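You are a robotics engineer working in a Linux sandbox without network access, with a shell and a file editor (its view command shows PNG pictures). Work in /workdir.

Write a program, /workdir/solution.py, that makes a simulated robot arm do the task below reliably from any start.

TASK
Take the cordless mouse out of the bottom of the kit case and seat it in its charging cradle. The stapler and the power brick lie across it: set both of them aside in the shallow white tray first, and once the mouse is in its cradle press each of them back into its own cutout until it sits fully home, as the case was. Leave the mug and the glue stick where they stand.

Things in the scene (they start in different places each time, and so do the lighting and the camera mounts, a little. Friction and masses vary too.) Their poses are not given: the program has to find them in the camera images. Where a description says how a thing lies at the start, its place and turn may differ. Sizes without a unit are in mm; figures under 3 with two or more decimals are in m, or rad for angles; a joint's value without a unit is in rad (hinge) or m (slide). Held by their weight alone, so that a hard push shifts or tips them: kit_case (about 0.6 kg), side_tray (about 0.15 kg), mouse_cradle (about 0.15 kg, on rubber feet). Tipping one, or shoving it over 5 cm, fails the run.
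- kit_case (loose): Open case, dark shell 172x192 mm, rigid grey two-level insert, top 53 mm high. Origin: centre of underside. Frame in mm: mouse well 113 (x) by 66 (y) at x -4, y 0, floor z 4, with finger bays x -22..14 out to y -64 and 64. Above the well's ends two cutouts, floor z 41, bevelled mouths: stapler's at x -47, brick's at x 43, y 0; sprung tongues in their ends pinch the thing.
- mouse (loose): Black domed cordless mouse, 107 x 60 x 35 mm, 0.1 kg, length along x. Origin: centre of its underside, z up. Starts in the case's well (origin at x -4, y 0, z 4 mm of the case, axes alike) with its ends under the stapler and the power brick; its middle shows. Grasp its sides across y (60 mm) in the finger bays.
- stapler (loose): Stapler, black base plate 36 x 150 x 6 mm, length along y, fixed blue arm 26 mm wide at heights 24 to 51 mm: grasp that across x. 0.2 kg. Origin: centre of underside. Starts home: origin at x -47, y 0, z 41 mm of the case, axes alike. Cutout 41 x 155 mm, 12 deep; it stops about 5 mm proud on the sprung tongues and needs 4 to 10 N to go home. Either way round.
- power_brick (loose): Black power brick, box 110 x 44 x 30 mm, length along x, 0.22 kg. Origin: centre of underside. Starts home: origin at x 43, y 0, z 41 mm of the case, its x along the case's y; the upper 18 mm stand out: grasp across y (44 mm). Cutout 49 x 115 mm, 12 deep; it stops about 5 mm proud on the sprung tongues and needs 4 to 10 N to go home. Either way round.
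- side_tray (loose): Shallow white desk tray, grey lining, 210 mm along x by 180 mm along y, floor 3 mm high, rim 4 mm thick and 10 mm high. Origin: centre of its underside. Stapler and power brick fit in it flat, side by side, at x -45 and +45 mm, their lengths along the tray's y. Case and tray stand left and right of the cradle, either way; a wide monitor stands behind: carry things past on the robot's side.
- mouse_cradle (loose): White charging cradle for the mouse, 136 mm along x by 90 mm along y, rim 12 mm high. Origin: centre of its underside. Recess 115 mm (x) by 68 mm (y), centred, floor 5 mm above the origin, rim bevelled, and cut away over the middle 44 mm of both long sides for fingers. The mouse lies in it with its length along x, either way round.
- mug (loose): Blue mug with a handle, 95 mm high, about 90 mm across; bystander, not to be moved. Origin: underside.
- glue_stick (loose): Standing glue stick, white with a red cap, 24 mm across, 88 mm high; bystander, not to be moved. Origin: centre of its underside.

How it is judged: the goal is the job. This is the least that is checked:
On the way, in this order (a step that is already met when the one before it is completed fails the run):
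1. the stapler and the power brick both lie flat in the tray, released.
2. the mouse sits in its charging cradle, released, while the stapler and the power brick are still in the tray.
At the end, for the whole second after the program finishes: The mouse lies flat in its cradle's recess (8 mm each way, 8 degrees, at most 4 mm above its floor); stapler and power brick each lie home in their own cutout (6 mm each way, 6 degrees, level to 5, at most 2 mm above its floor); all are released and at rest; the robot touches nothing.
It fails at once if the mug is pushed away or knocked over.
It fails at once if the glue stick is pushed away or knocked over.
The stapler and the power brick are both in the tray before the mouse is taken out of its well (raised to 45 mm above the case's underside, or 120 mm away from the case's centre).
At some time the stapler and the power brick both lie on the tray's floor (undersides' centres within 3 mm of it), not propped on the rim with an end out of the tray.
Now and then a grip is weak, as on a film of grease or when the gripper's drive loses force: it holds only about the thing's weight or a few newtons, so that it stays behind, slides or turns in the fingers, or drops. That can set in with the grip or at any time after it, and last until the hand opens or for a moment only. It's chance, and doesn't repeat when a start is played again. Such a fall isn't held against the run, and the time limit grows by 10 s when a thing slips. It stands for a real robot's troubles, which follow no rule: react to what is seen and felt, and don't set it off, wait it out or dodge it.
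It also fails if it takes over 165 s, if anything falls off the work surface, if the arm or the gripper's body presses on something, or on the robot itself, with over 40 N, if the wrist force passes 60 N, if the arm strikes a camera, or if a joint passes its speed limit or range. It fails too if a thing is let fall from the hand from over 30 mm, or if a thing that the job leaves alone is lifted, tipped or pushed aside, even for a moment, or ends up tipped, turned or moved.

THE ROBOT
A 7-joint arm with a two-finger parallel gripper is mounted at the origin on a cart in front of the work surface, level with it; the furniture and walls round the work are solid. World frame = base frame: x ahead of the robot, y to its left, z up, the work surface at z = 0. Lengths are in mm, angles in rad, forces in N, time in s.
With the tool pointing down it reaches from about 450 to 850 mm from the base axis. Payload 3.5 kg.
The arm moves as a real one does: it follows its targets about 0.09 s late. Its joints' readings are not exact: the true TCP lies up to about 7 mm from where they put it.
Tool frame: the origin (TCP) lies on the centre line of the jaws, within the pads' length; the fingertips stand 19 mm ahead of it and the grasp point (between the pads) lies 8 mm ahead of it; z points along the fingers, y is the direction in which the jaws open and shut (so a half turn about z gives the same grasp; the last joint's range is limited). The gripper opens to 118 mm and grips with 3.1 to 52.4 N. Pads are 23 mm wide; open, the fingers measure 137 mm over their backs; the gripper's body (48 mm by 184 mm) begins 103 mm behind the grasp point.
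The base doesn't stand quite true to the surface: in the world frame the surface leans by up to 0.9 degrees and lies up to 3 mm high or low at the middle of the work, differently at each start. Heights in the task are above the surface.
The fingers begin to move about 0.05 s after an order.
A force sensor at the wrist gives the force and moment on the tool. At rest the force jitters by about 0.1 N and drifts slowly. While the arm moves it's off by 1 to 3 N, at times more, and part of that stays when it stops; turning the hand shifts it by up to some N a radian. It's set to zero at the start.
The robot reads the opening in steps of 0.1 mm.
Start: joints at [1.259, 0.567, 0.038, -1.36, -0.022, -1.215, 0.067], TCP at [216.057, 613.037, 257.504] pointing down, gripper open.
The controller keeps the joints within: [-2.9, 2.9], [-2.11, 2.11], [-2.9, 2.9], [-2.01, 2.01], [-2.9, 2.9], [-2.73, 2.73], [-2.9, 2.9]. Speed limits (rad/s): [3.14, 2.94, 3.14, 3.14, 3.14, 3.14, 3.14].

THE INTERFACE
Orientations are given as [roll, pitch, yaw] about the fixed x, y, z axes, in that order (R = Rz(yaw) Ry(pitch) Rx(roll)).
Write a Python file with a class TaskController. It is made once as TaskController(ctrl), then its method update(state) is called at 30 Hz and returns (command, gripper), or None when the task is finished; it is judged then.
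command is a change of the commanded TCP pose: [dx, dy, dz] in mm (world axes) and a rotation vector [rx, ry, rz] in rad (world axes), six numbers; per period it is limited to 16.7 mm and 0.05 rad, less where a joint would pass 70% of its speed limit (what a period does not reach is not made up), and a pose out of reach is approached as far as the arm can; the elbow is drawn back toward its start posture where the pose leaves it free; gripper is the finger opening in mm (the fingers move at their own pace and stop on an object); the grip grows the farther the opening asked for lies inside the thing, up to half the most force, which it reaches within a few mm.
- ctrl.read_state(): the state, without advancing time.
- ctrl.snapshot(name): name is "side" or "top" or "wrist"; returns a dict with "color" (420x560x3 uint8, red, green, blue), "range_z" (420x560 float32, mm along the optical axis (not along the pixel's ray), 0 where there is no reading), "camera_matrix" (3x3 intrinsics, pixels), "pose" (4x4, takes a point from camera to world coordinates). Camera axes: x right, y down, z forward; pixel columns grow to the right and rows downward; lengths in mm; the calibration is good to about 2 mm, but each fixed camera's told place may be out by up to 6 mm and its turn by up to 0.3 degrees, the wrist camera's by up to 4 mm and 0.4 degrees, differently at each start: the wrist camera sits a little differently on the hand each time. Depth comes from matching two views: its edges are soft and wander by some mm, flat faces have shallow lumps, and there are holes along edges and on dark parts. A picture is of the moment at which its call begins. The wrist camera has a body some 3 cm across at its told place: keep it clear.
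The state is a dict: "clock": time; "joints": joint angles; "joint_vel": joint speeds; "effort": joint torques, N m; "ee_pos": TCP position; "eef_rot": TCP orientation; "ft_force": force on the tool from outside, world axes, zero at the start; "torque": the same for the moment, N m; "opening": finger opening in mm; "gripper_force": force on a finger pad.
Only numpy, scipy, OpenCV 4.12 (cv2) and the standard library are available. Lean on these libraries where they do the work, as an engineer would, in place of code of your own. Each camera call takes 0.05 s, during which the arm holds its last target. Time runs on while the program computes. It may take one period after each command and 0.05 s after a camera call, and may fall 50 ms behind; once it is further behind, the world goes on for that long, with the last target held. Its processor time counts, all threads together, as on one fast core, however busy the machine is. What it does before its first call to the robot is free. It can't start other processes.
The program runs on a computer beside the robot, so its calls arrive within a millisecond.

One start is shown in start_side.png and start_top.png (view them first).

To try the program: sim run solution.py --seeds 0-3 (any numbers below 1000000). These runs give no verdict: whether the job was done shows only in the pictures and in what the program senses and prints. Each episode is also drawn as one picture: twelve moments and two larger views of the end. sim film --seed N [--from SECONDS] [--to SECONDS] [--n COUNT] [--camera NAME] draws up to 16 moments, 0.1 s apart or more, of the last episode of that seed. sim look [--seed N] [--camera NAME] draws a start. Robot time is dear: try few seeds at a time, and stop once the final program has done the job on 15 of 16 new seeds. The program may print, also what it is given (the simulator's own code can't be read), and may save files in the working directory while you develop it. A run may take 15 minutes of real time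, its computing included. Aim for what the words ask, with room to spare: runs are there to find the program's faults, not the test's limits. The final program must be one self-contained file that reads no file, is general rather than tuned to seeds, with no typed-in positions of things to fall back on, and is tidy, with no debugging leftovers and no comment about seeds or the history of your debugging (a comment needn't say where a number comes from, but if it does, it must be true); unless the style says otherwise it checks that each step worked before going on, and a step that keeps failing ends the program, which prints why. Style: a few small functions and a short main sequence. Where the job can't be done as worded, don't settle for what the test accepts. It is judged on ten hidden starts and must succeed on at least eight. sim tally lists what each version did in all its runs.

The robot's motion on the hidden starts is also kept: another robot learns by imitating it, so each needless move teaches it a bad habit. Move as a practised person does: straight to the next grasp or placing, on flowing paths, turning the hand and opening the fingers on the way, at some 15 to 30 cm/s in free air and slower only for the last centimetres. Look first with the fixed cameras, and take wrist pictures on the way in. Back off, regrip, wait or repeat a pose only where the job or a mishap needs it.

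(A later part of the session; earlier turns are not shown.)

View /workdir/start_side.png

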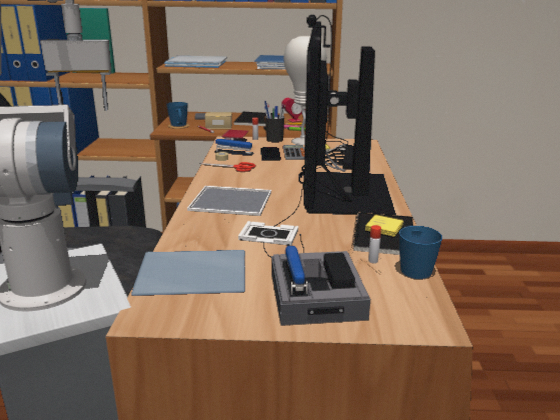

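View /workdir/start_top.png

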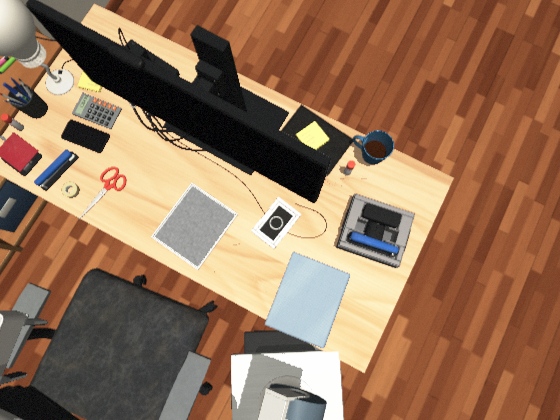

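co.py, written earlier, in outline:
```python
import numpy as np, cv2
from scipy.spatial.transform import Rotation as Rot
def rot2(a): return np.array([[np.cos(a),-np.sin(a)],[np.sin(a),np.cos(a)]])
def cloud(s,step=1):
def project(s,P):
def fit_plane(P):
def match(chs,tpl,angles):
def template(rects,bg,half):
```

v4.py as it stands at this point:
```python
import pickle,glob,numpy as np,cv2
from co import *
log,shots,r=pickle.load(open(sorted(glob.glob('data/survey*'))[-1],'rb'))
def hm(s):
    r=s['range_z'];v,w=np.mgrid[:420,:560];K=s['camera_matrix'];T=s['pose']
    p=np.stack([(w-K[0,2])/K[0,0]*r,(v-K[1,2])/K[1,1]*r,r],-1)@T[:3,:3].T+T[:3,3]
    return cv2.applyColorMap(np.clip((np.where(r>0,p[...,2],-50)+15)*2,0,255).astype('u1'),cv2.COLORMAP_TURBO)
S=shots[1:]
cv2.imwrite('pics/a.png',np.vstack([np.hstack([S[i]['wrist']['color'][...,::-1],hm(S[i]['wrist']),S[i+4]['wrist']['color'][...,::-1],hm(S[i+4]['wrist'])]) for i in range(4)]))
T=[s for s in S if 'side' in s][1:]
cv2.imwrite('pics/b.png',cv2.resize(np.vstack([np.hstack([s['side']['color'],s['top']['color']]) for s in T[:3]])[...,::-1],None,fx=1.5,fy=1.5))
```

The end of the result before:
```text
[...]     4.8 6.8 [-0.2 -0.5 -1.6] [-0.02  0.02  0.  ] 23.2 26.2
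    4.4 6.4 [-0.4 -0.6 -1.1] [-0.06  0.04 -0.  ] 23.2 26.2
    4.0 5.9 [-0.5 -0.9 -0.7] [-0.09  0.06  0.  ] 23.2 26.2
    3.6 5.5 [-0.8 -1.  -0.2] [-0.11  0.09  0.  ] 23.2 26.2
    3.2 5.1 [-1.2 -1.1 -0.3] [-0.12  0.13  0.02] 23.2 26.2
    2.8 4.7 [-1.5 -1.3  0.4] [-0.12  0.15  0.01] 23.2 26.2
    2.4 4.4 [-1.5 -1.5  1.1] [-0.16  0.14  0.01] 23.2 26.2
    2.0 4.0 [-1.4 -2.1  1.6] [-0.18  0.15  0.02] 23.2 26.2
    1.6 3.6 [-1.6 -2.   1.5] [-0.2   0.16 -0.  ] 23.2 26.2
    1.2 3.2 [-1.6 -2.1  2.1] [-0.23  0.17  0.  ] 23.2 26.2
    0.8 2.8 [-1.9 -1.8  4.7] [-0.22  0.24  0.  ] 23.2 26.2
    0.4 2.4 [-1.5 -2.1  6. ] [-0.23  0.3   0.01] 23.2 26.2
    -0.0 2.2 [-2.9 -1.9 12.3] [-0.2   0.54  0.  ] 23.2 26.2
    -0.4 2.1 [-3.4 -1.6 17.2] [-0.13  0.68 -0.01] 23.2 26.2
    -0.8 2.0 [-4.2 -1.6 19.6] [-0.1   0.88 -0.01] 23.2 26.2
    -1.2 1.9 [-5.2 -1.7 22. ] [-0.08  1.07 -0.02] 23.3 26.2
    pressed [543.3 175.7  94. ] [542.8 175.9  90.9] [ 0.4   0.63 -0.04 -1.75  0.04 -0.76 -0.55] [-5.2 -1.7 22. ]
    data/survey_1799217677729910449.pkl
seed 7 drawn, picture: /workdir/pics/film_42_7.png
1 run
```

```bash
cd /workdir; cat > v8.py <<'E'
import pickle,glob,numpy as np,cv2
from co import *
np.set_printoptions(precision=2,suppress=True,linewidth=170)
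def view(P,C,ax,lo,hi,res,order,grid=10):
    k=((P>lo)&(P<hi)).all(1);P=P[k];C=C[k];o=np.argsort(P[:,abs(order)-1]*np.sign(order));P=P[o];C=C[o]
    a,b=ax;im=np.full((int((hi[a]-lo[a])/res)+2,int((hi[b]-lo[b])/res)+2,3),(80,160,80),'u1')
    for g in range(-1000,1000,grid):
        if lo[a]<g<hi[a]: im[int((hi[a]-g)/res)]=(60,120,60) if g else 255
        if lo[b]<g<hi[b]: im[:,int((g-lo[b])/res)]=(60,120,60) if g else 255
    im[((hi[a]-P[:,a])/res).astype(int),((P[:,b]-lo[b])/res).astype(int)]=C[:,::-1]
    return im
if __name__=='__main__':
  ims=[];cr=[]
  for i,f in enumerate(sorted(glob.glob('data/start_*'))):
    d=pickle.load(open(f,'rb'));R=Rot.from_euler('xyz',d['st']['eef_rot']);T=d['wrist']['pose']
    P,C=cloud(d['wrist']);P=R.inv().apply(P-d['st']['ee_pos'])
    o=[]
    for sg in(1,-1):
        k=(P[:,2]<30)&(P[:,2]>-40)&(P[:,1]*sg>40)&(abs(P[:,0])<30);Q=P[k]
        m=Q[(Q[:,2]>-25)&(Q[:,2]<5)]
        o+=[np.percentile(m[:,0],85),np.median(m[(m[:,0]<5)&(m[:,0]>-5),1]),np.percentile(Q[:,2],99)]
    print(R.inv().apply(T[:3,3]-d['st']['ee_pos']),(R.inv()*Rot.from_matrix(T[:3,:3])).as_euler('xyz',degrees=True),d['wrist']['camera_matrix'][[0,0,1],[0,2,2]],np.array(o))
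    if i<3:
        lo,hi=[-30,-90,-100],[30,90,30]
        ims.append(np.hstack([view(P,C,(2,1),lo,hi,.25,1),view(P,C,(2,0),lo,hi,.25,2)]))
        cr.append(cv2.resize(np.hstack([d['wrist']['color'][220:394,60:220],d['wrist']['color'][220:394,380:540]])[...,::-1],None,fx=3,fy=3,interpolation=0))
  cv2.imwrite('pics/a.png',np.hstack([np.vstack(ims),np.vstack(cr)]))
E
python3 v8.py
```

View /workdir/pics/a.png

```text
[  77.81   -5.9  -166.4 ] [-14.89   0.06  89.95] [402.36 282.13 205.36] [  7.21  62.18  19.54   7.61 -56.11  22.57]
[  77.81   -5.92 -166.41] [-14.89   0.06  89.94] [402.36 282.13 205.36] [  9.63  58.66  21.67   8.96 -59.45  21.76]
[  77.81   -5.92 -166.41] [-14.89   0.06  89.94] [402.36 282.13 205.36] [  8.66  62.27  18.25   8.5  -55.57  20.08]
[  77.81   -5.92 -166.41] [-14.89   0.06  89.94] [402.36 282.13 205.36] [ 10.93  61.23  19.35  10.91 -56.54  20.76]
[  77.83   -5.91 -166.41] [-14.89   0.06  89.95] [402.36 282.13 205.36] [ 13.21  62.29  20.45  13.74 -55.75  21.01]
[  77.8    -5.92 -166.41] [-14.89   0.06  89.95] [402.36 282.13 205.36] [ 11.6   61.47  21.62  11.38 -56.82  22.35]
[  77.81   -5.93 -166.4 ] [-14.89   0.06  89.94] [402.36 282.13 205.36] [ 10.73  62.4   20.08  10.79 -55.71  18.72]
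[  77.81   -5.92 -166.41] [-14.89   0.06  89.94] [402.36 282.13 205.36] [ 10.54  60.35  19.71   9.97 -58.02  19.02]
[  77.81   -5.92 -166.42] [-14.89   0.06  89.94] [402.36 282.13 205.36] [  8.57  58.75  22.04   8.48 -59.51  21.99]
[  77.81   -5.9  -166.39] [-14.89   0.06  89.95] [402.36 282.13 205.36] [ 11.01  62.78  20.67  10.96 -54.96  21.73]
[  77.82   -5.92 -166.39] [-14.89   0.06  89.94] [402.36 282.13 205.36] [  9.56  60.01  21.18   9.95 -57.94  19.54]
[  77.82   -5.91 -166.4 ] [-14.89   0.06  89.94] [402.36 282.13 205.36] [  7.6   62.2   20.35   7.78 -55.5   20.83]
[  77.82   -5.94 -166.42] [-14.89   0.06  89.94] [402.36 282.13 205.36] [  9.4   61.82  20.05   9.28 -55.95  22.5 ]
[  77.82   -5.92 -166.42] [-14.89   0.06  89.94] [402.36 282.13 205.36] [ 11.62  61.21  20.73  11.74 -57.31  20.37]
[  77.81   -5.93 -166.41] [-14.89   0.06  89.94] [402.36 282.13 205.36] [ 11.03  57.52  19.08  11.13 -60.41  17.53]
[  77.82   -5.91 -166.4 ] [-14.89   0.06  89.94] [402.36 282.13 205.36] [ 10.72  63.3   19.38  10.8  -54.69  19.32]
[  77.81   -5.92 -166.39] [-14.89   0.06  89.94] [402.36 282.13 205.36] [ 12.77  60.69  19.82  13.24 -57.6   19.92]
[  77.83   -5.93 -166.4 ] [-14.89   0.06  89.94] [402.36 282.13 205.36] [  9.54  59.2   21.94   9.8  -58.9   22.41]
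[  77.82   -5.92 -166.41] [-14.89   0.06  89.94] [402.36 282.13 205.36] [  8.19  61.45  19.13   8.74 -56.06  18.58]
[  77.81   -5.91 -166.41] [-14.89   0.06  89.94] [402.36 282.13 205.36] [  8.82  60.42  19.74   8.92 -57.06  21.83]
[  77.81   -5.92 -166.41] [-14.89   0.06  89.94] [402.36 282.13 205.36] [ 11.03  61.07  19.89  11.18 -56.56  20.9 ]
[  77.81   -5.91 -166.4 ] [-14.89   0.06  89.94] [402.36 282.13 205.36] [ 12.07  61.23  18.7   12.19 -56.38  19.03]
[  77.81   -5.91 -166.42] [-14.89   0.06  89.94] [402.36 282.13 205.36] [ 10.11  61.5   19.67   9.54 -56.08  20.73]
[  77.82   -5.92 -166.4 ] [-14.89   0.06  89.94] [402.36 282.13 205.36] [  9.74  61.38  17.88  10.09 -56.21  20.06]
[  77.81   -5.93 -166.41] [-14.89   0.06  89.94] [402.36 282.13 205.36] [ 14.26  58.05  21.2   13.85 -59.64  21.34]
[  77.83   -5.93 -166.4 ] [-14.89   0.06  89.94] [402.36 282.13 205.36] [  7.17  60.3   21.23   7.79 -57.7   20.35]
[  77.81   -5.91 -166.4 ] [-14.89   0.06  89.94] [402.36 282.13 205.36] [ 11.2   63.58  21.04  11.09 -54.17  21.94]
[  77.81   -5.92 -166.42] [-14.89   0.06  89.94] [402.36 282.13 205.36] [  9.33  58.5   21.06   8.83 -59.41  20.7 ]
[  77.82   -5.92 -166.41] [-14.89   0.06  89.94] [402.36 282.13 205.36] [ 12.86  59.36  22.65  12.72 -58.34  22.02]
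[  77.8    -5.93 -166.41] [-14.89   0.06  89.94] [402.36 282.13 205.36] [  8.69  61.76  19.66   8.19 -56.64  20.42]
[  77.82   -5.92 -166.4 ] [-14.89   0.06  89.94] [402.36 282.13 205.36] [  8.37  61.63  20.93   8.73 -57.13  22.53]
[  77.81   -5.93 -166.38] [-14.89   0.06  89.94] [402.36 282.13 205.36] [ 12.88  63.53  21.35  13.3  -53.56  21.76]
[  77.83   -5.91 -166.41] [-14.89   0.06  89.94] [402.36 282.13 205.36] [ 10.37  60.89  20.36  11.51 -57.49  20.05]
[  77.82   -5.91 -166.42] [-14.89   0.06  89.94] [402.36 282.13 205.36] [ 13.78  61.37  20.31  14.44 -56.83  21.86]
[  77.8    -5.93 -166.42] [-14.89   0.06  89.94] [402.36 282.13 205.36] [  8.67  61.77  22.65   8.34 -55.73  20.82]
[  77.81   -5.92 -166.39] [-14.89   0.06  89.94] [402.36 282.13 205.36] [  8.11  60.06  21.08   8.37 -58.23  20.6 ]
[  77.82   -5.93 -166.41] [-14.89   0.06  89.94] [402.36 282.13 205.36] [ 11.43  62.75  21.8   11.32 -55.41  22.22]
[  77.82   -5.91 -166.39] [-14.89   0.06  89.94] [402.36 282.13 205.36] [  9.99  59.94  21.13   9.74 -57.76  22.68]
[  77.82   -5.92 -166.41] [-14.89   0.06  89.94] [402.36 282.13 205.36] [  8.2   61.81  19.46   8.72 -56.04  20.81]
[  77.81   -5.92 -166.4 ] [-14.89   0.06  89.94] [402.36 282.13 205.36] [ 12.43  62.95  19.47  11.97 -55.42  21.13]
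```

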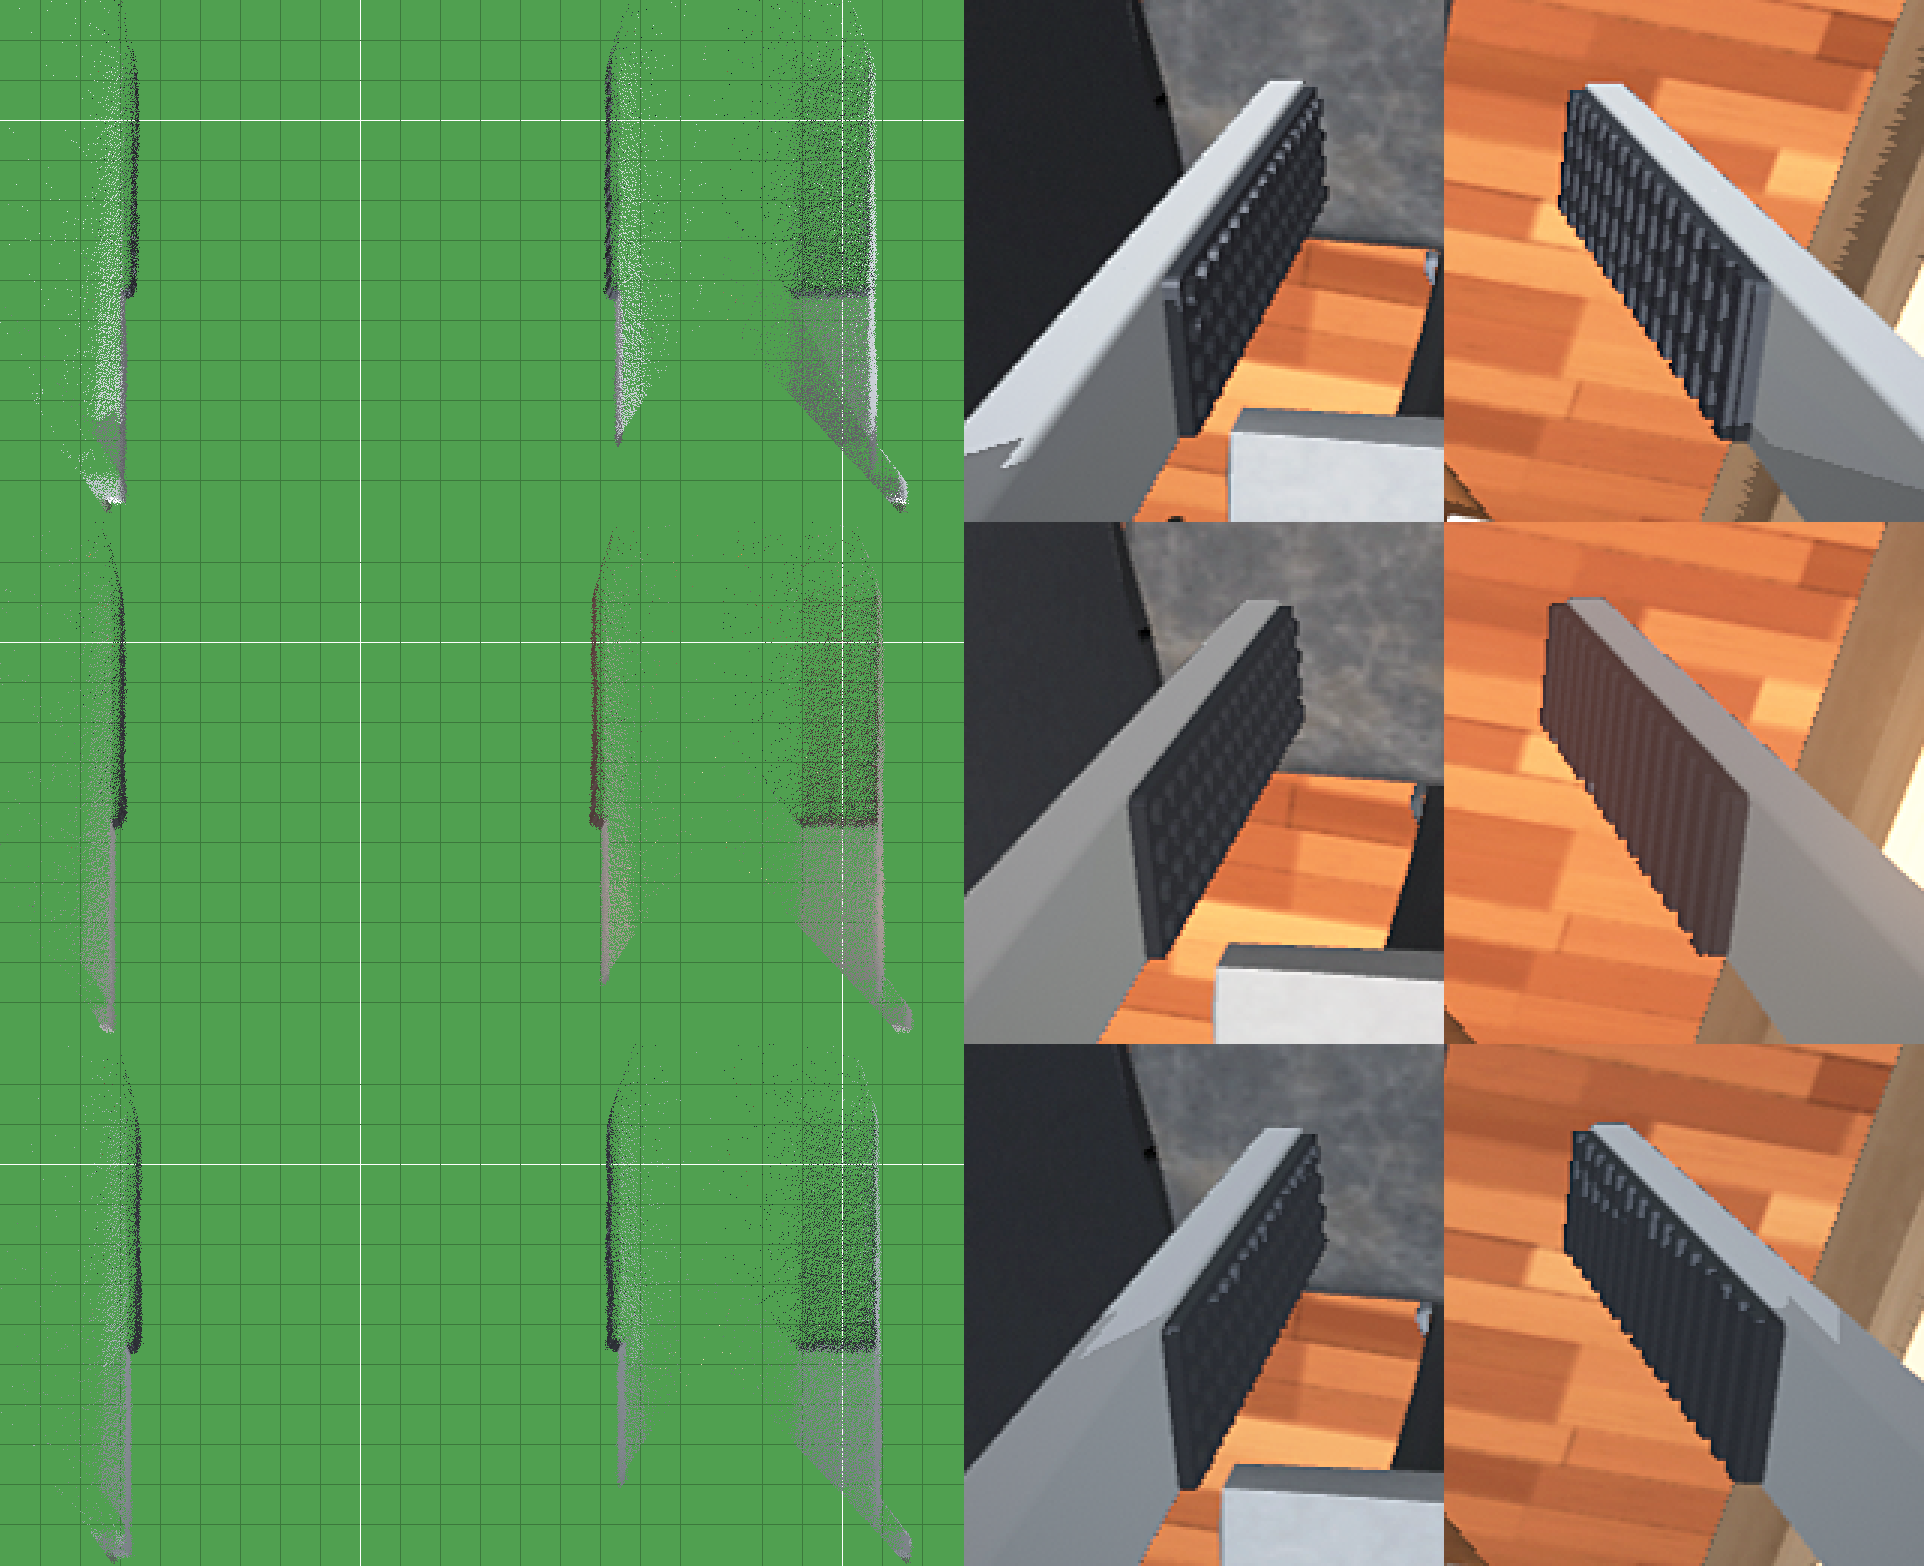

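```bash
cd /workdir; cat > v9.py <<'E'
import pickle,glob,numpy as np,cv2
from co import *
from v8 import view
from scipy.ndimage import map_coordinates
np.set_printoptions(precision=2,suppress=True,linewidth=170)
rows=[]
for i,f in enumerate(sorted(glob.glob('data/start_*'))):
    d=pickle.load(open(f,'rb'));R=Rot.from_euler('xyz',d['st']['eef_rot']);s=d['wrist']
    P,C=cloud(s);P=R.inv().apply(P-d['st']['ee_pos']);g=C.mean(1)
    o=[]
    for sg in(1,-1):
        k=(P[:,2]<5)&(P[:,2]>-60)&(P[:,1]*sg>45)&(abs(P[:,0])<30);Q=P[k];G=g[k]
        m=Q[Q[:,2]>-30];y=np.median(m[abs(m[:,0])<5,1]);x=np.median(m[(abs(m[:,1]-y-sg*5)<1.5)&(m[:,0]>0),0])
        f=(abs(Q[:,0]-x+10)<5)&(abs(Q[:,1]-y)<5);q=Q[f];gg=G[f]
        th=(np.median(gg[q[:,2]>-35])+np.median(gg[q[:,2]<-52]))/2
        zs=np.sort(q[:,2])[(gg>th).sum()]
        # colour edges
        def edge(A,B):
            t=np.linspace(0,1,200)[:,None];L=A+t*(B-A);u=project(s,R.apply(L)+d['st']['ee_pos'])
            c=np.stack([map_coordinates(s['color'][...,j].astype(float),[u[:,1],u[:,0]],order=1) for j in range(3)],1)
            return L[np.argmax(np.linalg.norm(c[10:]-c[:-10],axis=1))+5]
        back=np.median([edge(np.array([x-28,y,z]),np.array([x-14,y,z]))[0] for z in (-30,-20,-10,0,5)])
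        tip=edge(np.array([x,y+sg*4.5,10]),np.array([x,y+sg*4.5,30]))[2]
        o.append([x,y,zs,back-x,tip,tip-zs,th,np.median(gg[q[:,2]>-35])])
    rows.append(np.array(o).ravel())
rows=np.array(rows);print(rows[:12]);print(np.median(rows,0));print(rows.std(0))
log,shots,r=pickle.load(open(sorted(glob.glob('data/survey*'))[-1],'rb'))
ims=[]
for sh in shots:
  if sh['name'] in('case160','grip','pressed'):
    P,C=cloud(sh['wrist']);P=P-[542.8,175.9,0];P[:,:2]=P[:,:2]@rot2(.882-np.pi/2)
    C=(255*(C/255.)**.6).astype('u1')
    ims.append(np.vstack([np.hstack([view(P,C,(2,1),[-21,-110,0],[21,110,110],.35,-1),view(P,C,(2,0),[-50,-30,0],[140,20,110],.35,2),view(P,C,(2,1),[65,-110,0],[115,110,110],.35,-1)])]))
cv2.imwrite('pics/a.png',np.vstack(ims))
cv2.imwrite('pics/b.png',np.hstack([s['wrist']['color'][...,::-1] for s in shots[-3:]]))
E
python3 v9.py
```

View /workdir/pics/a.png

View /workdir/pics/b.png

```text
[[  7.53  62.17 -38.74 -21.81  18.24  56.98  92.33  55.     7.79 -56.11 -43.89 -20.61  18.44  62.33  75.67  44.  ]
 [ 10.03  58.67 -45.78 -22.65  15.43  61.21 103.67  70.67   9.18 -59.44 -46.2  -20.89  16.13  62.33  93.33  51.33]
 [  8.98  62.32 -45.82 -21.88  15.73  61.55  91.83  49.     8.76 -55.55 -46.92 -21.18  14.52  61.44  93.67  49.33]
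 [ 11.17  61.24 -46.58 -21.81  15.13  61.71  97.33  53.67  11.13 -56.55 -47.23 -20.47  14.92  62.15  98.83  53.67]
 [ 13.66  62.23 -43.39 -22.09  18.44  61.84  83.67  56.    13.96 -55.75 -43.63 -20.96  18.84  62.48  84.    50.33]
 [ 12.02  61.47 -42.17 -21.88  20.15  62.32  88.17  61.    11.58 -56.76 -42.14 -21.18  19.35  61.49  85.67  51.67]
 [ 11.02  62.34 -48.06 -21.81  14.12  62.19  87.67  54.67  10.88 -55.7  -48.51 -21.6   12.91  61.43  80.58  45.83]
 [ 11.06  60.35 -46.07 -21.95  15.33  61.4   73.67  40.33  10.17 -58.02 -46.11 -20.61  16.13  62.24  74.17  39.33]
 [  8.84  58.76 -43.14 -22.09  18.54  61.68  93.    51.33   8.73 -59.44 -43.55 -21.04  17.34  60.89  92.92  49.17]
 [ 11.2   62.72 -46.35 -21.67  16.63  62.99  94.    63.33  11.03 -54.99 -46.44 -20.82  15.33  61.77  85.67  55.33]
 [  9.86  59.98 -46.19 -22.23  16.13  62.32  87.17  54.    10.16 -57.94 -45.96 -20.61  16.53  62.49  85.83  49.  ]
 [  7.81  62.22 -44.31 -21.6   17.54  61.84  87.33  54.     7.92 -55.53 -43.29 -20.89  18.14  61.43 123.67  62.67]]
[ 10.53  61.39 -45.78 -21.88  16.53  62.16  88.29  54.33  10.23 -56.6  -46.08 -20.75  16.13  61.76  88.    50.67]
[ 1.82  1.48  1.98  0.26  1.84  1.01  8.6   7.52  1.84  1.55  1.79  0.31  1.9   0.67 14.79  7.35]
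```

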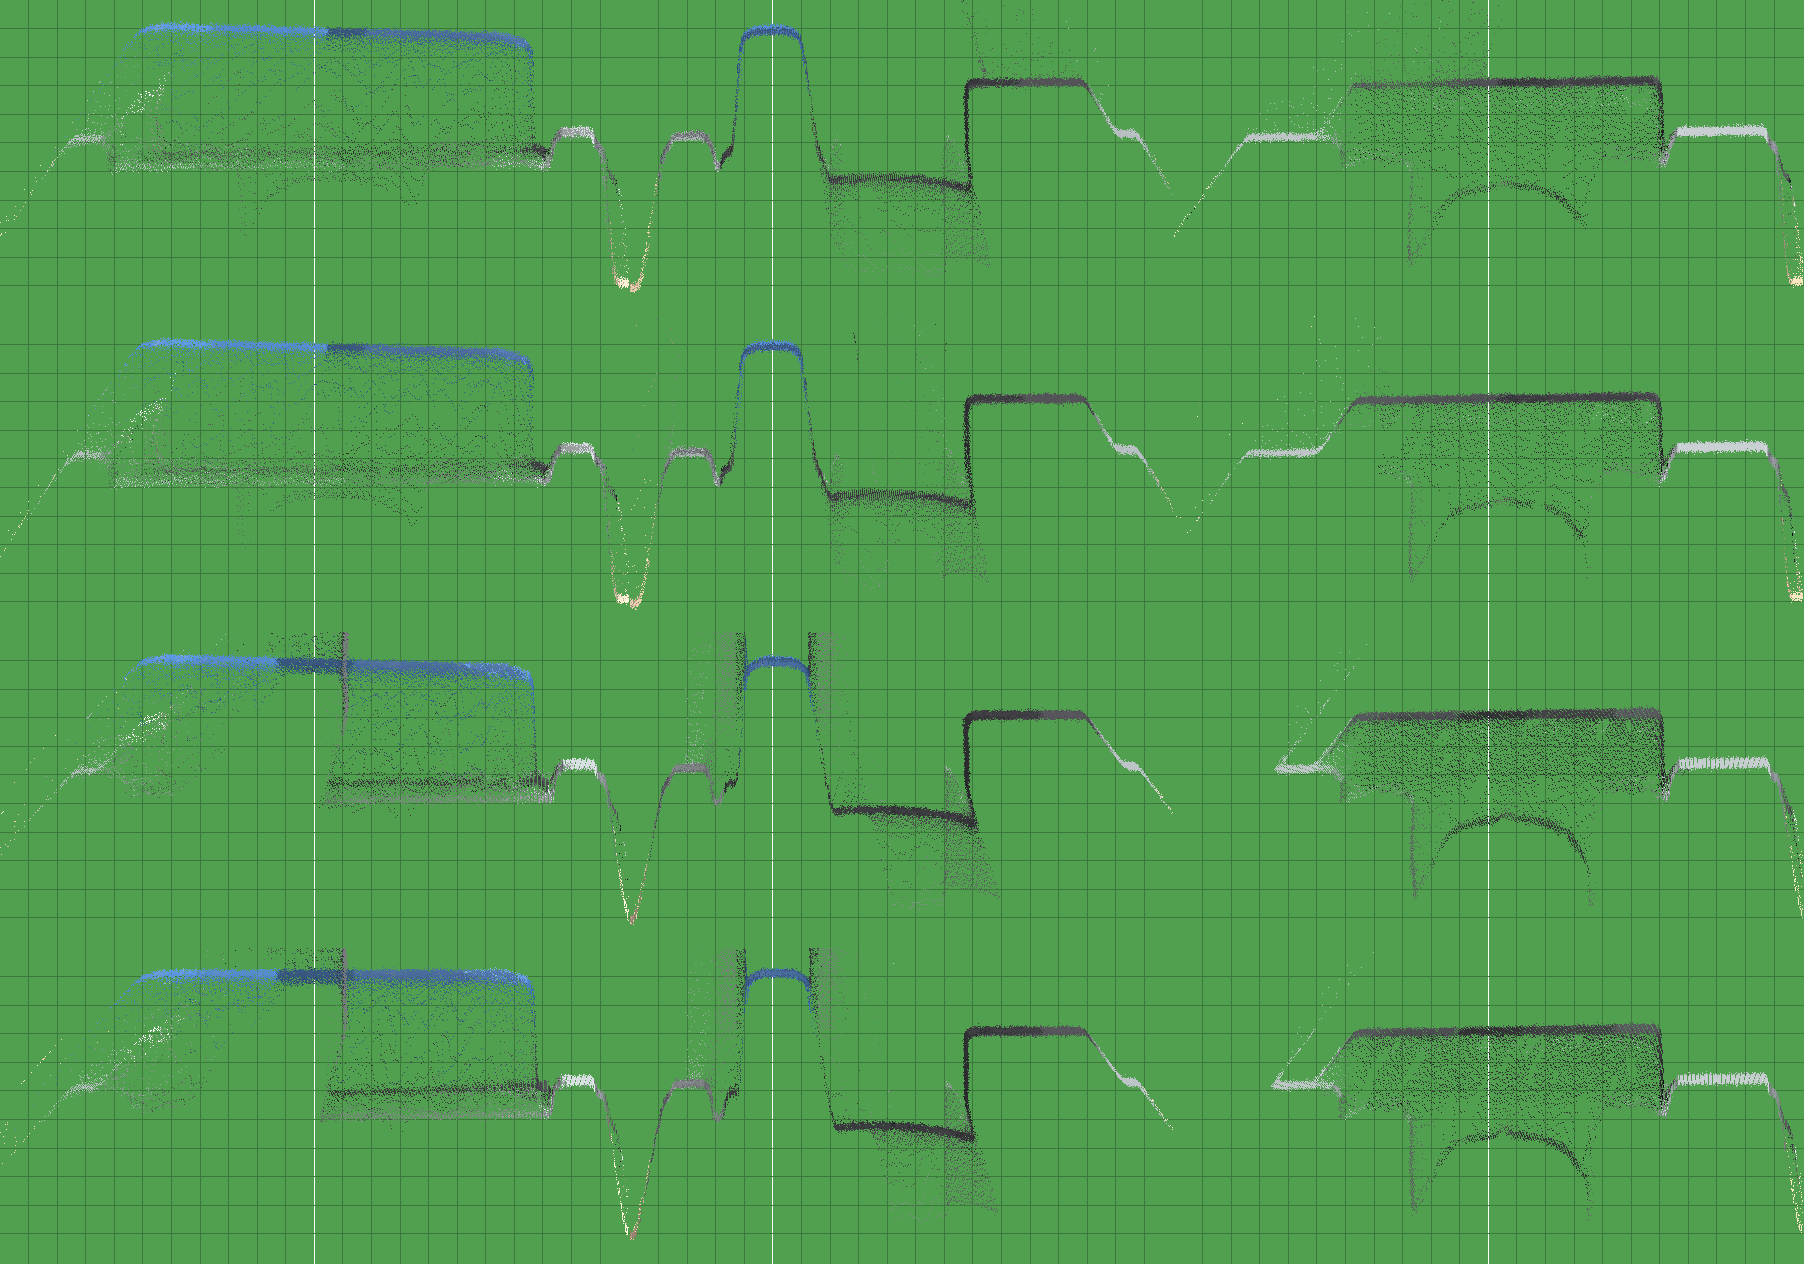

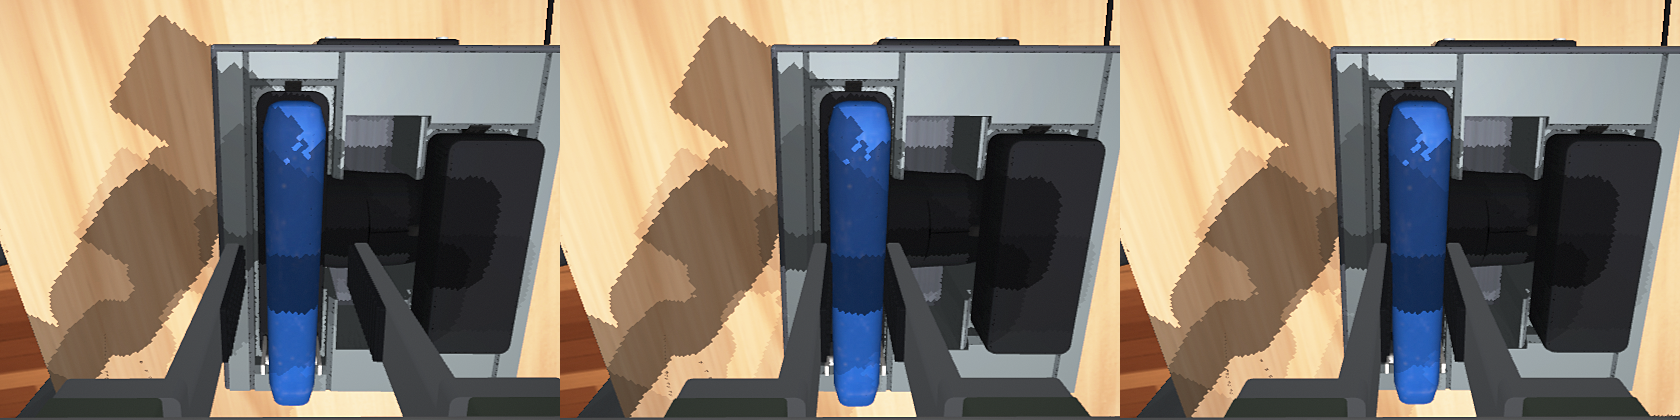

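```bash
cd /workdir; cat > v10.py <<'E'
import pickle,glob,numpy as np
np.set_printoptions(precision=1,suppress=True,linewidth=170)
log,shots,r=pickle.load(open(sorted(glob.glob('data/survey*'))[0],'rb'))
t=np.array([l[0]['clock'] for l in log[1:]]);P=np.array([l[0]['ee_pos'] for l in log[1:]]);Cm=np.array([l[1] for l in log[1:]]);F=np.array([l[0]['ft_force'] for l in log[1:]])
for lag in (0,.03,.05,.07,.09,.11,.13):
    D=np.stack([np.interp(t-lag,t,Cm[:,j]) for j in range(3)],1);print(lag,np.sqrt(((P-D)**2).sum(1).mean()))
D=np.stack([np.interp(t-.07,t,Cm[:,j]) for j in range(3)],1)
for i in range(0,len(t),4): print(round(t[i],2),Cm[i],(P-D)[i],F[i])
E
python3 v10.py | head -150
```

```text
0 9.719407557958194
0.03 6.558345124222809
0.05 4.576656225443369
0.07 2.954603513628974
0.09 2.5332567809707944
0.11 3.743385397079729
0.13 5.6139425230733915
0.37 [216.  612.7 256.7] [-0.1  0.1  0. ] [-0.1  0.   0.1]
0.5 [217.5 610.8 256.6] [-0.5  0.7  0.1] [-0.1  0.  -0. ]
0.63 [220.9 606.4 256.2] [-2.6  2.1 -0.4] [-0.5  0.3 -0.9]
0.77 [226.  599.8 255.6] [-2.2  1.8 -0.1] [ 0.1 -0.4  0. ]
0.9 [232.8 591.  254.9] [-1.   1.2  0.7] [-0.3  0.2 -0.4]
1.03 [241.  580.3 253.9] [-0.6  1.1  0.9] [-0.8 -1.   0.2]
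1.17 [250.7 567.9 252.9] [-0.5  1.   0.9] [ 0.3  0.1 -0.6]
1.3 [261.5 553.9 251.7] [-0.5  1.1  0.9] [-0.3 -0.1  0.1]
1.43 [273.4 538.5 250.3] [-0.5  1.1  0.9] [ 0.8 -0.7 -0.1]
1.57 [286.3 521.8 248.9] [-0.6  1.2  0.9] [ 0.6 -2.1  0.3]
1.7 [300.1 504.1 247.3] [-0.7  1.3  0.9] [ 0.7 -0.4  0. ]
1.83 [314.5 485.4 245.7] [-0.7  1.4  0.9] [-0.9 -1.6  0.8]
1.97 [329.5 466.  244.1] [-0.7  1.4  0.9] [ 1.9  0.9 -1.4]
2.1 [344.9 446.1 242.3] [-0.8  1.4  0.9] [-0.4 -0.3 -0.5]
2.23 [360.6 425.8 240.6] [-0.8  1.5  0.9] [-1.3  0.4 -0.1]
2.37 [376.5 405.3 238.8] [-0.8  1.5  0.9] [ 0.1  1.1 -0.5]
2.5 [392.4 384.7 237. ] [-0.8  1.5  0.9] [ 1.6  0.3 -0.5]
2.63 [408.2 364.3 235.3] [-0.8  1.5  0.9] [-0.1 -0.9  0.4]
2.77 [423.8 344.1 233.5] [-0.8  1.4  1. ] [ 1.3 -0.7 -0.2]
2.9 [439.1 324.5 231.8] [-0.7  1.4  2. ] [-1.3 -0.3 -1.2]
3.03 [453.8 305.4 230.2] [-0.7  1.3  3.9] [-0.2 -0.1  0. ]
3.17 [467.9 287.2 228.6] [-1.7  0.4  3.8] [ 1.4 -0.3  0. ]
3.3 [481.2 270.  227.1] [-3.7 -0.9  1.5] [-0.5 -1.8 -0.1]
3.43 [493.6 253.9 225.7] [-2.4 -0.   0.8] [-0.9  0.2  0.7]
3.57 [505.  239.2 224.5] [-1.3  0.7  0.6] [ 0.1  1.9 -0.4]
3.7 [515.3 225.9 223.3] [-0.3  0.8  0.7] [ 0.8 -0.6 -0.7]
3.83 [524.3 214.3 222.3] [0.7 0.4 0.9] [-0.2 -0.3  0.3]
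3.97 [531.8 204.6 221.5] [ 1.2 -0.8  1. ] [ 0.1 -0.6 -0.2]
4.1 [537.8 196.9 220.8] [ 0.8 -1.4  1.1] [-0.3 -0.7 -0.1]
4.23 [542.  191.4 220.3] [0.2 0.2 0.8] [-0.  -0.3  0. ]
4.37 [544.5 188.2 220.1] [-0.2  1.   0.7] [ 0.8 -0.1  0.1]
4.5 [545.1 187.4 220. ] [-0.   0.6  0.7] [ 0.2 -0.  -0.2]
4.63 [545.1 187.4 220. ] [0.3 0.6 0.5] [-0.2  0.4  0.1]
4.77 [545.1 187.4 220. ] [0.6 0.8 0.3] [-0.2  0.4  0.2]
5.05 [545.1 187.4 210.6] [1.  0.6 2.4] [-0.1  0.   1.2]
5.18 [545.1 187.4 190. ] [1.6 0.9 6.2] [ 0.9 -1.6  0.4]
5.32 [545.1 187.4 169.4] [1.  0.1 5.3] [-0.8 -1.1 -0.5]
5.45 [545.1 187.4 160. ] [ 0.7 -0.3  3.5] [ 0.6  0.4 -0.8]
5.58 [545.1 187.4 160. ] [ 0.4 -0.3  1. ] [-0.3  0.1 -0. ]
5.72 [545.1 187.4 160. ] [0.4 0.1 0.5] [ 0.2 -0.5 -0. ]
5.9 [545.1 187.4 153.4] [0.3 0.5 0.4] [-0.  -0.1  0.7]
6.03 [545.1 187.4 133.8] [1.2 0.8 4.9] [ 0.  -0.3  0.9]
6.17 [545.1 187.4 118.8] [0.2 0.1 3.3] [ 0.4  0.2 -0.4]
6.3 [545.1 187.4 118. ] [-0.5 -0.3 -0.2] [-0.9 -0.4 -0.1]
6.43 [545.1 187.4 118. ] [-0.1  0.1 -0.4] [-0.1 -0.1  0.5]
6.72 [545.1 187.4 121.1] [-0.1  0.5 -1.2] [ 0.2 -0.2  0.4]
6.85 [545.1 187.4 139. ] [-2.5 -0.8 -4.6] [-0.2 -1.7 -1.1]
6.98 [545.1 187.4 156.9] [-2.4 -0.4 -3.6] [-0.2 -0.6  1.6]
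7.12 [545.1 187.4 160. ] [-0.5  0.2  0.3] [-0.1 -0.3  1.3]
7.25 [545.1 187.4 160. ] [-0.5  0.2  1.3] [-0.2 -0.   0.1]
7.43 [545.  187.2 160. ] [-0.   0.3  1.4] [0.  0.1 0.5]
7.57 [543.2 182.2 160. ] [1.  1.  1.4] [0.  0.1 0.6]
7.7 [539.4 171.3 160. ] [1.5 2.3 0.7] [0.5 0.7 0. ]
7.83 [533.9 155.6 160. ] [0.7 3.5 0.3] [ 0.6  0.2 -1.1]
7.97 [527.1 136.3 160. ] [0.9 3.3 0.8] [ 0.  -0.2  1.4]
8.1 [519.4 114.4 160. ] [0.9 2.  1. ] [-0.6  0.6  0.2]
8.23 [511.2  91.  160. ] [0.8 1.7 1. ] [ 1.7  0.  -0.3]
8.37 [502.8  67.2 160. ] [0.9 1.8 1.1] [ 0.9 -0.8 -2.8]
8.5 [494.7  44.1 160. ] [0.8 1.7 1.1] [-0.3  0.4  0.1]
8.63 [487.2  22.7 160. ] [0.7 1.5 1.2] [ 1.1 -0.4  0.3]
8.77 [480.7   4.2 160. ] [0.6 1.2 1.2] [-0.  -1.8  0.5]
8.9 [475.6 -10.4 160. ] [0.5 0.9 1.1] [ 0.  -0.6  0.1]
9.03 [472.2 -19.9 160. ] [0.4 0.6 0.9] [-0.1 -0.1  0.1]
9.17 [471.  -23.3 160. ] [0.2 0.3 0.8] [ 0.7 -0.4 -0.7]
9.3 [471.  -23.3 160. ] [0.1 0.1 0.8] [-0.2 -0.2  0. ]
9.43 [471.  -23.3 160. ] [0.1 0.1 0.8] [-0.4 -0.3 -0.3]
9.62 [471.  -23.3 159.9] [0.1 0.1 0.8] [-0.2  0.1  0.1]
9.75 [471.  -23.3 159.3] [ 0.3 -1.4  0.8] [ 0.1 -0.3 -0.3]
9.88 [471.  -23.3 158.3] [ 0.  -1.9  0.8] [ 0.7 -0.4 -0.1]
10.02 [471.  -23.3 157. ] [ 0.2 -1.   1. ] [ 0.4  0.9 -0.2]
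10.15 [471.  -23.3 155.4] [ 0.3 -0.8  1.7] [-0.2 -0.6 -0.6]
10.28 [471.  -23.3 153.6] [ 0.8 -0.6  3.3] [-0.   0.3  0.2]
10.42 [471.  -23.3 151.5] [ 1.  -0.5  4.2] [-0.5 -0.6  0.9]
10.55 [471.  -23.3 149.3] [ 1.  -0.5  4.2] [-0.3 -1.1  1.6]
10.68 [471.  -23.3 147. ] [ 0.9 -0.4  4.1] [-1.5 -0.1  1. ]
10.82 [471.  -23.3 144.7] [ 0.9 -0.3  4. ] [-1.1  0.4  0.6]
10.95 [471.  -23.3 142.4] [ 0.8 -0.2  3.8] [ 0.3 -0.7 -1.1]
11.08 [471.  -23.3 140.1] [ 0.8 -0.1  3.7] [ 0.1 -0.2 -0.8]
11.22 [471.  -23.3 138. ] [ 0.7 -0.   3.5] [-1.9 -1.   0.2]
11.35 [471.  -23.3 135.9] [0.7 0.  3.3] [-0.3 -0.5  0.5]
11.48 [471.  -23.3 134.2] [0.7 0.1 3.2] [-0.  -0.7 -0. ]
11.62 [471.  -23.3 132.6] [0.7 0.1 3.1] [ 0.1 -0.9  0.5]
11.75 [471.  -23.3 131.4] [ 0.9 -0.1  3. ] [-0.7 -1.3  0.4]
11.88 [471.  -23.3 130.5] [ 1.  -0.2  2.9] [-1.3  0.3 -0.2]
12.02 [471.  -23.3 130.1] [ 0.9 -0.3  2. ] [-0.4 -0.4 -0.1]
12.15 [471.  -23.3 130. ] [ 0.7 -0.3  1.3] [-0.3 -0.6  0. ]
12.28 [471.  -23.3 130. ] [ 0.7 -0.2  1.2] [ 0.1 -0.8 -0. ]
12.57 [470.9 -23.5 130. ] [0.6 0.  1.1] [-0.3 -0.8 -0.1]
12.7 [468.3 -27.1 130.7] [0.3 1.5 0.6] [-0.6 -0.3  0.3]
12.83 [462.6 -34.9 132.1] [1.  4.5 0.6] [-0.3  0.7  0.1]
12.97 [454.4 -46.2 134.2] [1.7 5.2 0.8] [-0.5  1.2  0.5]
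13.1 [444.3 -60.2 136.8] [2.3 5.2 0.8] [ 0.3 -0.6  1. ]
13.23 [432.7 -76.1 139.8] [1.9 4.6 0.4] [-1.3  0.5 -0.3]
13.37 [420.2 -93.2 143. ] [ 2.7  4.3 -1. ] [ 1.  -1.2 -0.7]
13.5 [ 407.4 -110.9  146.2] [1.5 1.  0.2] [-0.5 -0.7 -0.5]
13.63 [ 394.8 -128.2  149.4] [-1.   2.1 -0.6] [-0.5 -1.1  0.1]
13.77 [ 383.  -144.5  152.5] [-3.   2.6 -1.4] [ 0.5 -1.7 -0.2]
13.9 [ 372.4 -159.   155.2] [-3.   2.7 -1.4] [-0.8 -0.6 -1.4]
14.03 [ 363.7 -171.   157.4] [-3.1  2.7 -1.5] [-0.8 -1.5 -0.2]
14.17 [ 357.3 -179.8  159. ] [-3.3  2.5 -1.5] [-0.2 -0.8  0.9]
14.3 [ 353.9 -184.5  159.9] [-3.5  2.2 -1.5] [-1.1 -0.9 -0.5]
14.43 [ 353.5 -185.1  160. ] [-1.8  1.4 -0.6] [-0.1 -0.6 -0.2]
14.57 [ 353.5 -185.1  160. ] [-0.8  0.9  0.2] [ 0.1 -0.4 -0.4]
14.7 [ 353.7 -185.3  160. ] [-0.3  0.6  0.5] [-0.2 -0.4 -0.4]
14.83 [ 358.5 -188.6  160. ] [-0.3  0.6  0.8] [-0.2  0.3 -0.1]
14.97 [ 368.7 -195.5  160. ] [-0.2  1.   1.7] [-0.7 -0.8  1.2]
15.1 [ 383.3 -205.4  160. ] [-0.   1.1  2.7] [0.2 0.1 1.7]
15.23 [ 401.  -217.5  160. ] [-0.5  1.2  2.7] [ 1.  -0.6 -0.1]
15.37 [ 420.7 -230.9  160. ] [-0.9  1.2  2.7] [ 1.3 -0.8  1. ]
15.5 [ 441.3 -244.9  160. ] [-1.1  1.2  2.8] [-0.6  0.9 -0.2]
15.63 [ 461.6 -258.8  160. ] [-1.1  1.2  3. ] [-0.9 -1.2 -0.3]
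15.77 [ 480.5 -271.6  160. ] [-0.9  1.1  3.2] [ 1.7 -0.8  0.8]
15.9 [ 496.8 -282.7  160. ] [-0.8  0.8  3.4] [-0.   0.7  0.2]
16.03 [ 509.4 -291.2  160. ] [-0.5  0.5  3.4] [-1.2  0.3  1.6]
16.17 [ 517.  -296.4  160. ] [-0.1  0.1  3.3] [-1.4  0.6  1.5]
16.3 [ 518.9 -297.7  160. ] [-0.1 -0.1  1.8] [ 0.3 -0.5  0.3]
16.43 [ 518.9 -297.7  160. ] [ 0.   0.5 -0.8] [ 0.1 -0.2 -0.4]
16.57 [ 518.9 -297.7  160. ] [2.1 0.  1. ] [0.5 0.1 0.5]
16.85 [ 518.9 -297.7  152.4] [ 0.6 -0.4  1.4] [ 0.2 -0.6  0.7]
16.98 [ 518.9 -297.7  134. ] [1.5 0.2 5.2] [0.1 0.  0.2]
17.12 [ 518.9 -297.7  111.5] [1.5 0.1 6.4] [-0.1  0.3  0.8]
17.25 [ 518.9 -297.7   91.4] [1.2 0.3 5.6] [ 0.6 -0.7  0.8]
17.38 [ 518.9 -297.7   80.5] [0.7 0.3 4. ] [-0.2 -0.6  0. ]
17.52 [ 518.9 -297.7   80. ] [0.1 0.3 1.2] [-0.1 -0.1 -0.4]
17.65 [ 518.9 -297.7   80. ] [-0.5  0.2 -1.2] [ 0.3 -0.2 -0.4]
```

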